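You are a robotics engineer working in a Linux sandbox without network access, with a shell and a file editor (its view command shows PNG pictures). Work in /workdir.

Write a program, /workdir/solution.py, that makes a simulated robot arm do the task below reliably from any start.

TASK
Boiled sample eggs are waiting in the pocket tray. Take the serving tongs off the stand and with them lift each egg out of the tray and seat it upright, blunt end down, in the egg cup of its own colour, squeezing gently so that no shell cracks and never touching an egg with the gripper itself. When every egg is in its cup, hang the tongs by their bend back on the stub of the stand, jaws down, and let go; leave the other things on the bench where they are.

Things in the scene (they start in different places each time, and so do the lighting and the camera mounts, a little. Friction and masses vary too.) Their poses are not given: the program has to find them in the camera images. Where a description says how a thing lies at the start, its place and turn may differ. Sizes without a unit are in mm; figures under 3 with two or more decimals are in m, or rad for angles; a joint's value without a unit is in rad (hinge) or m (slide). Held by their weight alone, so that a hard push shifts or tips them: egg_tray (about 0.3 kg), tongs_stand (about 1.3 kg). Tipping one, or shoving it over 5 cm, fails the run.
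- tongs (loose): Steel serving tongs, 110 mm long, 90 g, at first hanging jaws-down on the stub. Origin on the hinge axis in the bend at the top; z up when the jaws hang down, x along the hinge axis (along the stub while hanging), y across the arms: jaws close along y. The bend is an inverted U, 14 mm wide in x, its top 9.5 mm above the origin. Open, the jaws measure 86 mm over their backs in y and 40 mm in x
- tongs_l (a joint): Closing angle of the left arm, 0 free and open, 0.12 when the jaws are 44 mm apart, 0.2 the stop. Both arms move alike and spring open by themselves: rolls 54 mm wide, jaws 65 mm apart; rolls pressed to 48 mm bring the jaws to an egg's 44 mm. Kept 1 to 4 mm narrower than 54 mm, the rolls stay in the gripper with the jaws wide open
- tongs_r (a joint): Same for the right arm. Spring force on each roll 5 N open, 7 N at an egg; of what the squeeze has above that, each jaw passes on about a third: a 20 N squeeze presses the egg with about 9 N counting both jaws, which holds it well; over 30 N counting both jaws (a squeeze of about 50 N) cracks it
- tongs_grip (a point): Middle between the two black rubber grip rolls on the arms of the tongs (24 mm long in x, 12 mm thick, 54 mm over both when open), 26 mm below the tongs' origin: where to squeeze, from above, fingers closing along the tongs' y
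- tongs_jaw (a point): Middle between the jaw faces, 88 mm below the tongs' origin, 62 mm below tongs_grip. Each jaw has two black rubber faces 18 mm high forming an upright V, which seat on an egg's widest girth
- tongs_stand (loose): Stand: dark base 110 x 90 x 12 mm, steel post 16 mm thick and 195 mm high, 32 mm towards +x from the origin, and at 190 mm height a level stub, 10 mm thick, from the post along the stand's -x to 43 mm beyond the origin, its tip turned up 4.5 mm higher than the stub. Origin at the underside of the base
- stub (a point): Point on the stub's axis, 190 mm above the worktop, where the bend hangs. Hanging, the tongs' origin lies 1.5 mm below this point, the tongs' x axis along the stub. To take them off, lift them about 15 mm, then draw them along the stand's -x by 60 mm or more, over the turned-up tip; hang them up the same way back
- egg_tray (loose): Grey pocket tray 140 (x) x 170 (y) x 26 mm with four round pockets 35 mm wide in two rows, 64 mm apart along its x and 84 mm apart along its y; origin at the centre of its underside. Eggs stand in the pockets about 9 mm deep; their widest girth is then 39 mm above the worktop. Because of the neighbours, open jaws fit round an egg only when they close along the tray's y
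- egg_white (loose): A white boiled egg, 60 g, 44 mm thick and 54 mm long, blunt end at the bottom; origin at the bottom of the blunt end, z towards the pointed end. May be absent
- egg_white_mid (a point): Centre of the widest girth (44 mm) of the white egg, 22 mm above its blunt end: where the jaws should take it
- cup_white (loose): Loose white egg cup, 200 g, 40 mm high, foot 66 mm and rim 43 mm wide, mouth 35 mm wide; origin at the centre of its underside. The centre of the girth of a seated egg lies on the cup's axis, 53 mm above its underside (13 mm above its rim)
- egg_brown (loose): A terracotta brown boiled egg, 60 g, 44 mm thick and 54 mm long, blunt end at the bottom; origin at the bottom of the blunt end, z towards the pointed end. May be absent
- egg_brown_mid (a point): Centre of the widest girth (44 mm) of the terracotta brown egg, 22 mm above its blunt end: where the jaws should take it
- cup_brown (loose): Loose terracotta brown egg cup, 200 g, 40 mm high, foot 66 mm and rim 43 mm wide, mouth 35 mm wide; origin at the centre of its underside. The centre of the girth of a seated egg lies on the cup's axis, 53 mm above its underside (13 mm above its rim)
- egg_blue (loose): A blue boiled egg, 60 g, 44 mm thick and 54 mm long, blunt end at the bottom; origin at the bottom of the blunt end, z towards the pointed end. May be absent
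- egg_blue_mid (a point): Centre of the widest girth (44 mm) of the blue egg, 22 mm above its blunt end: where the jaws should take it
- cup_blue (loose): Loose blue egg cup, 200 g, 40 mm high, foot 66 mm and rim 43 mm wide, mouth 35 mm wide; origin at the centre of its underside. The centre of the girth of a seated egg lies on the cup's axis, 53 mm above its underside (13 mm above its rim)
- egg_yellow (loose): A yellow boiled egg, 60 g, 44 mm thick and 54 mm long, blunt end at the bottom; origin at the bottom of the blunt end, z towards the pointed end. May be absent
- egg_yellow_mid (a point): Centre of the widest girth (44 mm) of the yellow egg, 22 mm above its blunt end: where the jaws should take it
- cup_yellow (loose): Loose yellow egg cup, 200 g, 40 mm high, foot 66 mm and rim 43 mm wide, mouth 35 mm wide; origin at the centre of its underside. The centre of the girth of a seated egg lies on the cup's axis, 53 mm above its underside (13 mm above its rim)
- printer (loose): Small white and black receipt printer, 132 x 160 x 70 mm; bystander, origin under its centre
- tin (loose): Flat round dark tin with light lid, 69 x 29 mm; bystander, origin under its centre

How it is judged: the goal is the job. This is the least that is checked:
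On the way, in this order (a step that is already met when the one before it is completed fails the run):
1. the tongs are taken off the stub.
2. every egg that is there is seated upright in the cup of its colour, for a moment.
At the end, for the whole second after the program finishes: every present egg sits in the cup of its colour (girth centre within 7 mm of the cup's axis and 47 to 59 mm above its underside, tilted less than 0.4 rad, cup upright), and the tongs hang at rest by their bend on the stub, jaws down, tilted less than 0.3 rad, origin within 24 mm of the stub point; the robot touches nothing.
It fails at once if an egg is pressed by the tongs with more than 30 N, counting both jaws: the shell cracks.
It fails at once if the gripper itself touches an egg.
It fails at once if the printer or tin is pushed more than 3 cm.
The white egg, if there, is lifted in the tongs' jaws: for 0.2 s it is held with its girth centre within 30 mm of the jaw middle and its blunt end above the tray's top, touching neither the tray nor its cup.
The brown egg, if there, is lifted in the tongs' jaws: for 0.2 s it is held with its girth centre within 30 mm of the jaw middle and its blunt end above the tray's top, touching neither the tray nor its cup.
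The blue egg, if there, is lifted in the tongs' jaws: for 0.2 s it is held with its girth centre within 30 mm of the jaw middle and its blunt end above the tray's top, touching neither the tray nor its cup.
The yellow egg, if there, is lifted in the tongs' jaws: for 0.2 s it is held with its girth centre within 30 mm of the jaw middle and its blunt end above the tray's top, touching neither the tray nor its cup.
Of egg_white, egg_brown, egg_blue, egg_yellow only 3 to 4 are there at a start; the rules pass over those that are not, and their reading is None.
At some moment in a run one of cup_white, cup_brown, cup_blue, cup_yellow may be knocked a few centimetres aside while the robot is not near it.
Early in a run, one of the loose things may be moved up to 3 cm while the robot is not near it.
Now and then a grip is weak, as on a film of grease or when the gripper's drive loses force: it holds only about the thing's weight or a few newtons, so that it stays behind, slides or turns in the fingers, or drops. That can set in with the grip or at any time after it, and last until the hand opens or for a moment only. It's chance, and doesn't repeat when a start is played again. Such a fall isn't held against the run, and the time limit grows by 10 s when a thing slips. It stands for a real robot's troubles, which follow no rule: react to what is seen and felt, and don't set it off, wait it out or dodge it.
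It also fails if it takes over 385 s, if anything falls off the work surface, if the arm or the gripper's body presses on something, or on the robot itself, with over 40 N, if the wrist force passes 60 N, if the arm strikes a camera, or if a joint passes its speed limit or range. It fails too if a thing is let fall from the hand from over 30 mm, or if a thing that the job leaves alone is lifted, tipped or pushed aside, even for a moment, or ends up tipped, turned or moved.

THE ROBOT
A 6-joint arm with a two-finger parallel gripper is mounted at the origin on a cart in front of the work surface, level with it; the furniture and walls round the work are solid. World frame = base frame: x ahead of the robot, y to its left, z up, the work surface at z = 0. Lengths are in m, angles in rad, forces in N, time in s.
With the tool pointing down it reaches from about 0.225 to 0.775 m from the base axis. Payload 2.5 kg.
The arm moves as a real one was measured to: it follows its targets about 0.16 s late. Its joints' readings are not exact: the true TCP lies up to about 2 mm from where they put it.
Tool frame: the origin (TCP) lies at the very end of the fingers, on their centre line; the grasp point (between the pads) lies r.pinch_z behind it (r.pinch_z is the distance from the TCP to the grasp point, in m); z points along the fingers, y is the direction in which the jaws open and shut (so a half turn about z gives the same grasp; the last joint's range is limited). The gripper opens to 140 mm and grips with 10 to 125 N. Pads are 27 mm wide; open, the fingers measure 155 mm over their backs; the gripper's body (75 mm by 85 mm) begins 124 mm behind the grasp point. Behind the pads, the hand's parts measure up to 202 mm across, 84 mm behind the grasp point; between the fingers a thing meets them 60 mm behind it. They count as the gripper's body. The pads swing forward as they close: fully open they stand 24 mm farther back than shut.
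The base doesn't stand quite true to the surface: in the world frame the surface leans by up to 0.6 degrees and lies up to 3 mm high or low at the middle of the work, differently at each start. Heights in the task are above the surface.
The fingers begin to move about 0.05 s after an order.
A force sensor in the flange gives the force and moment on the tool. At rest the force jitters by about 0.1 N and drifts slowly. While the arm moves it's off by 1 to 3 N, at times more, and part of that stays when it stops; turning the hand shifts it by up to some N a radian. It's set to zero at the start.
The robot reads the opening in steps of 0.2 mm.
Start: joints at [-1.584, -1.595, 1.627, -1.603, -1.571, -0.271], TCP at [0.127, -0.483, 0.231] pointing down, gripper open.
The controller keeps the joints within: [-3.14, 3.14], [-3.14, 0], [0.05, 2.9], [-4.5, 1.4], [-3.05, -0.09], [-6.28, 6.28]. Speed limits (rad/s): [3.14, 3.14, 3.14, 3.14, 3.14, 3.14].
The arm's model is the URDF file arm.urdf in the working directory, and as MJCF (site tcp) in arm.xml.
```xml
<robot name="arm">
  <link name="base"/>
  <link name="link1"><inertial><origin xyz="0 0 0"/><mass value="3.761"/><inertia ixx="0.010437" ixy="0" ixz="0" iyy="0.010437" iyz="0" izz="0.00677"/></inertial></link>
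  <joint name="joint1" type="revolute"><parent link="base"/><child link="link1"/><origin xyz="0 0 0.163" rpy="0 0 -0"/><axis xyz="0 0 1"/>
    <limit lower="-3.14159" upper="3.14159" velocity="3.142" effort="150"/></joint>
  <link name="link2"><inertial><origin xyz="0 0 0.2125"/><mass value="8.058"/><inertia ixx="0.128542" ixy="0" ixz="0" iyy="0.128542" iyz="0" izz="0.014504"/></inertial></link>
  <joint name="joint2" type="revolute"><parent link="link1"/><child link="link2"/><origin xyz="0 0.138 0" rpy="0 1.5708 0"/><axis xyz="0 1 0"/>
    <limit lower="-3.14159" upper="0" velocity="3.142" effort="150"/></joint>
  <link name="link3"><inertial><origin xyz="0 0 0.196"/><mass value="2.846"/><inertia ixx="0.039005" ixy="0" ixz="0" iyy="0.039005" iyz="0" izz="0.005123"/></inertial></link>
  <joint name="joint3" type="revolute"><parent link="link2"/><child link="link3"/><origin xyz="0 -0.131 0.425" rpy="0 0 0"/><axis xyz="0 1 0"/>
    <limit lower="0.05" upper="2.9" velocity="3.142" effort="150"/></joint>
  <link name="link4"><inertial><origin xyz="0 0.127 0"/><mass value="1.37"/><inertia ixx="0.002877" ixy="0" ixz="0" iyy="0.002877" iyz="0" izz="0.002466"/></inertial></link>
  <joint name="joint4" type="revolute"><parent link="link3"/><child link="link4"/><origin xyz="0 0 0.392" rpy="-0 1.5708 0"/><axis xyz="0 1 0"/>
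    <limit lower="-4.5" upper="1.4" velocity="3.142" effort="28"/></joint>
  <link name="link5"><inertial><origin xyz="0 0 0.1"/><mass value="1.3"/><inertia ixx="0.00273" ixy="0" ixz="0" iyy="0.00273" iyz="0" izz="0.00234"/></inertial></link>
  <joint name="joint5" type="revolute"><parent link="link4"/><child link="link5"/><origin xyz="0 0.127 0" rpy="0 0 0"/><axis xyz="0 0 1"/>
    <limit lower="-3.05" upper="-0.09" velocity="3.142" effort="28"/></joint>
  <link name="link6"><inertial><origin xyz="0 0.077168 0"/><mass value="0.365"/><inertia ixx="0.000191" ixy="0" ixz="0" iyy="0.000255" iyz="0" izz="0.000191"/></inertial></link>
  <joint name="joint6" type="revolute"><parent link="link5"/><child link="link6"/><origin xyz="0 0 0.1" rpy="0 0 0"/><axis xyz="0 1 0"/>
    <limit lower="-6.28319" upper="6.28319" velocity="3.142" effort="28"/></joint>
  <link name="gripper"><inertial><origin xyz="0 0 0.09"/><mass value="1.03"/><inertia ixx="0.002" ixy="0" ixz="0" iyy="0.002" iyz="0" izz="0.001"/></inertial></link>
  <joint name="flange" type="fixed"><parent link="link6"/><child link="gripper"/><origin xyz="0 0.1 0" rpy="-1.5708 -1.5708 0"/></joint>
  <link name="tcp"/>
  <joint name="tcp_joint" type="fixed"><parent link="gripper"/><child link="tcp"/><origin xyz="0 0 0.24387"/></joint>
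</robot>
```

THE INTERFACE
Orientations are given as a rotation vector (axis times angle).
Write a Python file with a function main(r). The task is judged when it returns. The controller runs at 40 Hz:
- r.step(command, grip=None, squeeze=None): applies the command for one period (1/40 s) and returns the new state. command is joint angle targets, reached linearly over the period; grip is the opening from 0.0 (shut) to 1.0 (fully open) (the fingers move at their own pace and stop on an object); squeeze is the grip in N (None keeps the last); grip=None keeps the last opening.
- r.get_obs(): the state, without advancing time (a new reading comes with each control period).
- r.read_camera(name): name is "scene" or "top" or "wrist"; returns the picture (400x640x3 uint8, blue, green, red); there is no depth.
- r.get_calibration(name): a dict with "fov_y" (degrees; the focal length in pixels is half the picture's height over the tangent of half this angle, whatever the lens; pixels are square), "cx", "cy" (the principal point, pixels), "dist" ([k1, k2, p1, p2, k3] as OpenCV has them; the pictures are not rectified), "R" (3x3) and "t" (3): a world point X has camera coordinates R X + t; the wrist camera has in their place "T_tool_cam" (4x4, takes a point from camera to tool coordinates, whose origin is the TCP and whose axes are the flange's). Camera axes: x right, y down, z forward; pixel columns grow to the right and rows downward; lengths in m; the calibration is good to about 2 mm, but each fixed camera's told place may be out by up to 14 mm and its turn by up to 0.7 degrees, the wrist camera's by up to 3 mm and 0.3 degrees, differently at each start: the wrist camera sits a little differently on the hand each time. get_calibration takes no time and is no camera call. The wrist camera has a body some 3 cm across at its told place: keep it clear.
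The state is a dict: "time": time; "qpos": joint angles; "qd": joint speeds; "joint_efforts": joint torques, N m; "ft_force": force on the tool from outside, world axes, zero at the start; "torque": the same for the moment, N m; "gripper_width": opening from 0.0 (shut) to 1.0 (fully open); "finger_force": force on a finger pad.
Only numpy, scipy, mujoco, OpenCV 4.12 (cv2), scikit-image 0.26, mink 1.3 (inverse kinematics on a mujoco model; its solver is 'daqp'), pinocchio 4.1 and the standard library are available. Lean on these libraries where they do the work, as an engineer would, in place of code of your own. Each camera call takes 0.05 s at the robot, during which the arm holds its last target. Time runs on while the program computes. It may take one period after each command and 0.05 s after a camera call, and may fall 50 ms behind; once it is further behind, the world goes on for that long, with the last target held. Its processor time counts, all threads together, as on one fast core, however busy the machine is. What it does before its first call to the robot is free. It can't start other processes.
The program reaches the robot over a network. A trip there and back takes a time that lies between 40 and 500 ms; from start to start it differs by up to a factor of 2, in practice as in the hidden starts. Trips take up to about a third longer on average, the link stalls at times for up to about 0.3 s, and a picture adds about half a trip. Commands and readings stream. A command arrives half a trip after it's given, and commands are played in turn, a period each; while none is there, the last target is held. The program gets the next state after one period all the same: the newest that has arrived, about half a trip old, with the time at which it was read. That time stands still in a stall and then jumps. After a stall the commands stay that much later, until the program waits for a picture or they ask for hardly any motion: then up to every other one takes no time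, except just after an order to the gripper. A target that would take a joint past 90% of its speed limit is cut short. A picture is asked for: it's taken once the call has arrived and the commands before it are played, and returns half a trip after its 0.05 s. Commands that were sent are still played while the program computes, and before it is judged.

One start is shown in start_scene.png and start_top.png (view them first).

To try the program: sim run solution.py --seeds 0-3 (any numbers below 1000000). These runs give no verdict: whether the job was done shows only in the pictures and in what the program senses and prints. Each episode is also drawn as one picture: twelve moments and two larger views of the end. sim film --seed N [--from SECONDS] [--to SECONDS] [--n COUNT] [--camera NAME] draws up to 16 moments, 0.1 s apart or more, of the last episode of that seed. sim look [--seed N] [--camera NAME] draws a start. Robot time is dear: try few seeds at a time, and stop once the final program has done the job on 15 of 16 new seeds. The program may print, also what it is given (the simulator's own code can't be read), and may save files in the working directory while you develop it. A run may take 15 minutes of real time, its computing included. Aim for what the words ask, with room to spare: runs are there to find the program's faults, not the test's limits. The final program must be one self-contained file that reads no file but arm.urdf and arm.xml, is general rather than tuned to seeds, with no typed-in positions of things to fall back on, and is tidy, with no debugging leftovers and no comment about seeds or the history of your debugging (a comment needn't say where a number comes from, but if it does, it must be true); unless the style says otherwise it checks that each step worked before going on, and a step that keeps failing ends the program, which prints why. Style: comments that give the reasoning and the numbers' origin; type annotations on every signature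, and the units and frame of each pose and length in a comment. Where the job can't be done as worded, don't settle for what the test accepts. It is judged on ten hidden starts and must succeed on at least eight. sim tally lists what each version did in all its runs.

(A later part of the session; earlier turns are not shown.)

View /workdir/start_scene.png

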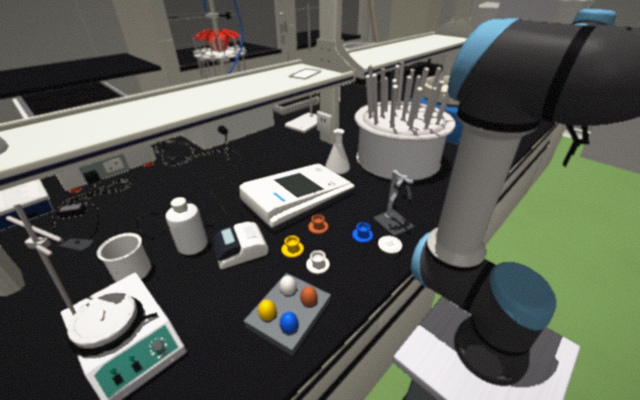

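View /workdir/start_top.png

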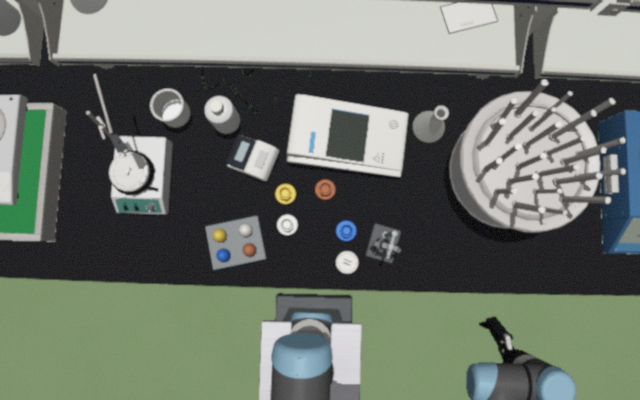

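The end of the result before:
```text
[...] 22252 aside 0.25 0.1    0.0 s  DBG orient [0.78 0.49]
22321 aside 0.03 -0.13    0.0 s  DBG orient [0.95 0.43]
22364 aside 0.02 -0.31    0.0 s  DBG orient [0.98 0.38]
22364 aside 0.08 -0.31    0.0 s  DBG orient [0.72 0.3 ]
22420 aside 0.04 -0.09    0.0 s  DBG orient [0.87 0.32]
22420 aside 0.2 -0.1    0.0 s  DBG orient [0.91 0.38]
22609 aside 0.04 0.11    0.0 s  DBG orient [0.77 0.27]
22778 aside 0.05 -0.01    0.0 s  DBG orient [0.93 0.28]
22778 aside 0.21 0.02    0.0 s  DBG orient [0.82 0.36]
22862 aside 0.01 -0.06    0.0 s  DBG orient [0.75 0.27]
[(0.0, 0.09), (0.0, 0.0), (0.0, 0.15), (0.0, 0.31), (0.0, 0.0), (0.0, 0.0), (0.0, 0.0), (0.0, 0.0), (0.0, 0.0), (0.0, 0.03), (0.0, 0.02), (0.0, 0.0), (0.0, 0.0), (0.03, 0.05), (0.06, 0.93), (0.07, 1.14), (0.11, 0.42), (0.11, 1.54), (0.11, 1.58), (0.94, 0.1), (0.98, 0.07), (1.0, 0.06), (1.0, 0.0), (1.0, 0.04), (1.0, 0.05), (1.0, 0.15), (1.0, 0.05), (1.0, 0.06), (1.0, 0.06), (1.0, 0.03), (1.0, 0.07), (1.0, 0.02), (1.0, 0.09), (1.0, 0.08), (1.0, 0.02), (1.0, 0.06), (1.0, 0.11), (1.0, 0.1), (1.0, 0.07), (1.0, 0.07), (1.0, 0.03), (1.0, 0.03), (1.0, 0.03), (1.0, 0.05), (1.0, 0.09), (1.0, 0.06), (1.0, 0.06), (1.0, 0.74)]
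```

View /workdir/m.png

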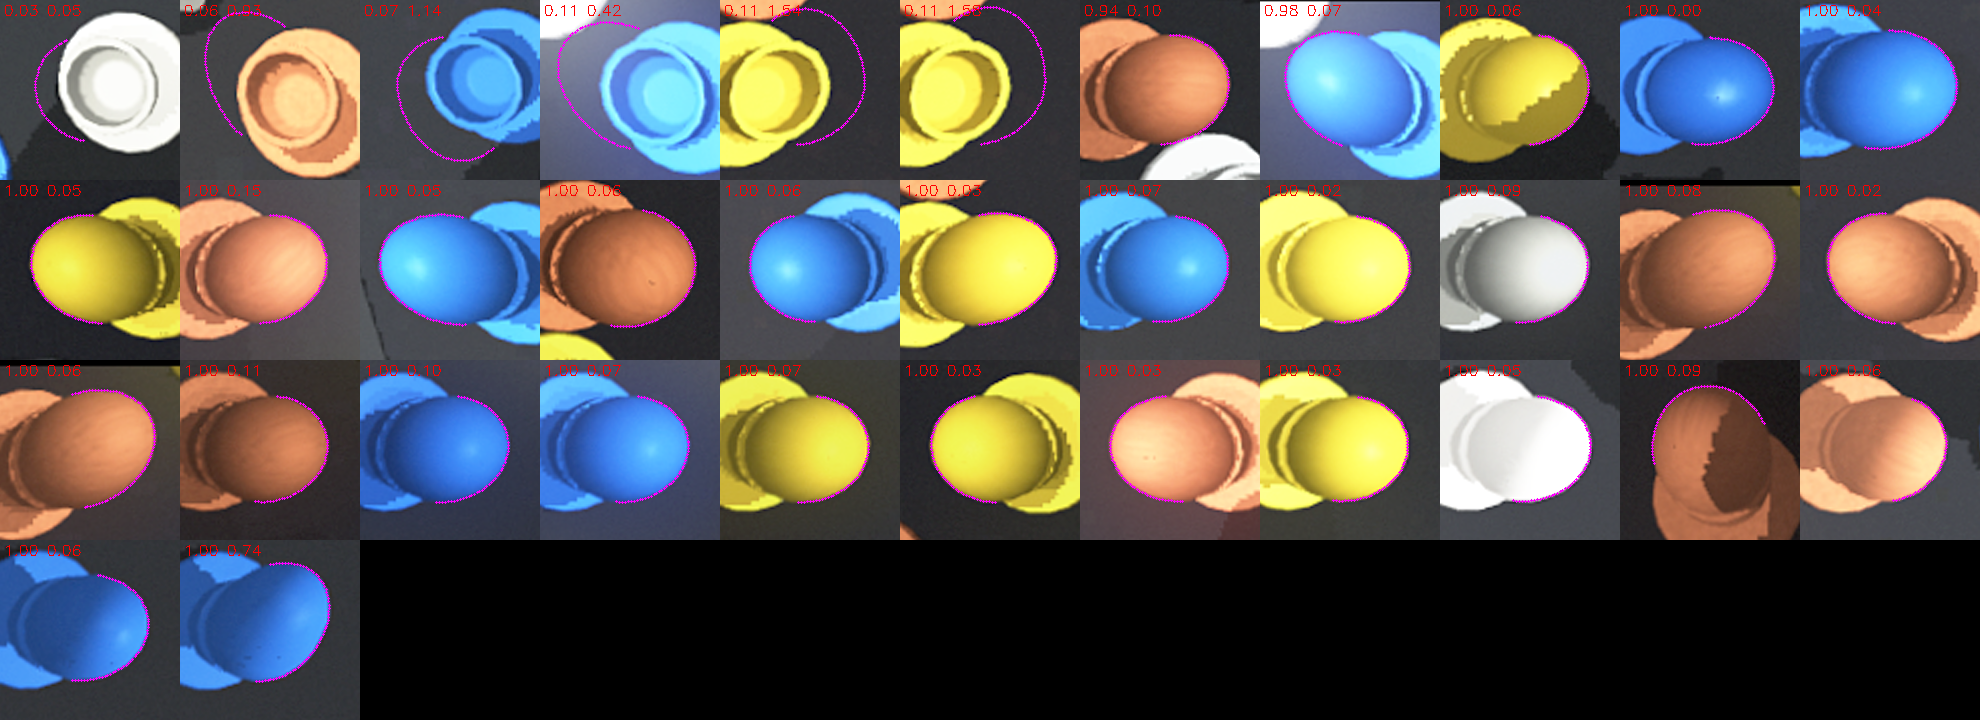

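```bash
cd /workdir; cat > t.py <<'E'
exec(open('rp.py').read())
D,j,V=load(22778); j.arm.holding=True; out=[]
for v in V:
    if 136<v.t<154:
        P=egg_blobs(v,v.mount@j.eye,'brown',180); print(v.t,(v.mount@j.eye)[:3,3],P,[(colour_share(v,apply(j.to_camera(v),p),.012,'brown'),j.fit_egg([v],p,.004)[0]) for p in P]); out.append(v.bgr)
mont(out,3)
j.arm.holding=False;n=lambda t:min(V,key=lambda v:abs(v.t-t)); j.arm.eased_at=np.array([.42,.2,.1]); j.search_views=lambda p:[n(67)]; j.close_views=lambda p:[n(93),n(95)]; j.find_tongs()
E
python t.py
```

View /workdir/m.png

```text
137.75 [ 0.483 -0.327  0.514] [] []
139.8583 [ 0.581 -0.213  0.514] [] []
142.3167 [ 0.368 -0.213  0.514] [] []
145.3417 [0.581 0.013 0.514] [] []
147.675 [0.368 0.013 0.514] [] []
150.6917 [0.581 0.24  0.514] [] []
153.05 [0.368 0.24  0.514] [] []
   0.0 s  DBG tongs guesses [[0.43, 0.17, 0.04], [0.44, 0.29, 0.04], [0.34, 0.4, 0.04], [0.49, 0.52, 0.04]] [(0.84, [0.427, 0.166, 0.071], 0.02), (0.82, [0.427, 0.166, 0.071], 0.02), (0.53, [0.504, 0.528, 0.014], 1.56), (0.53, [0.509, 0.561, 0.013], 1.84)]
   0.0 s  DBG tongs [0.426 0.165 0.068] 0.00 0.82
```

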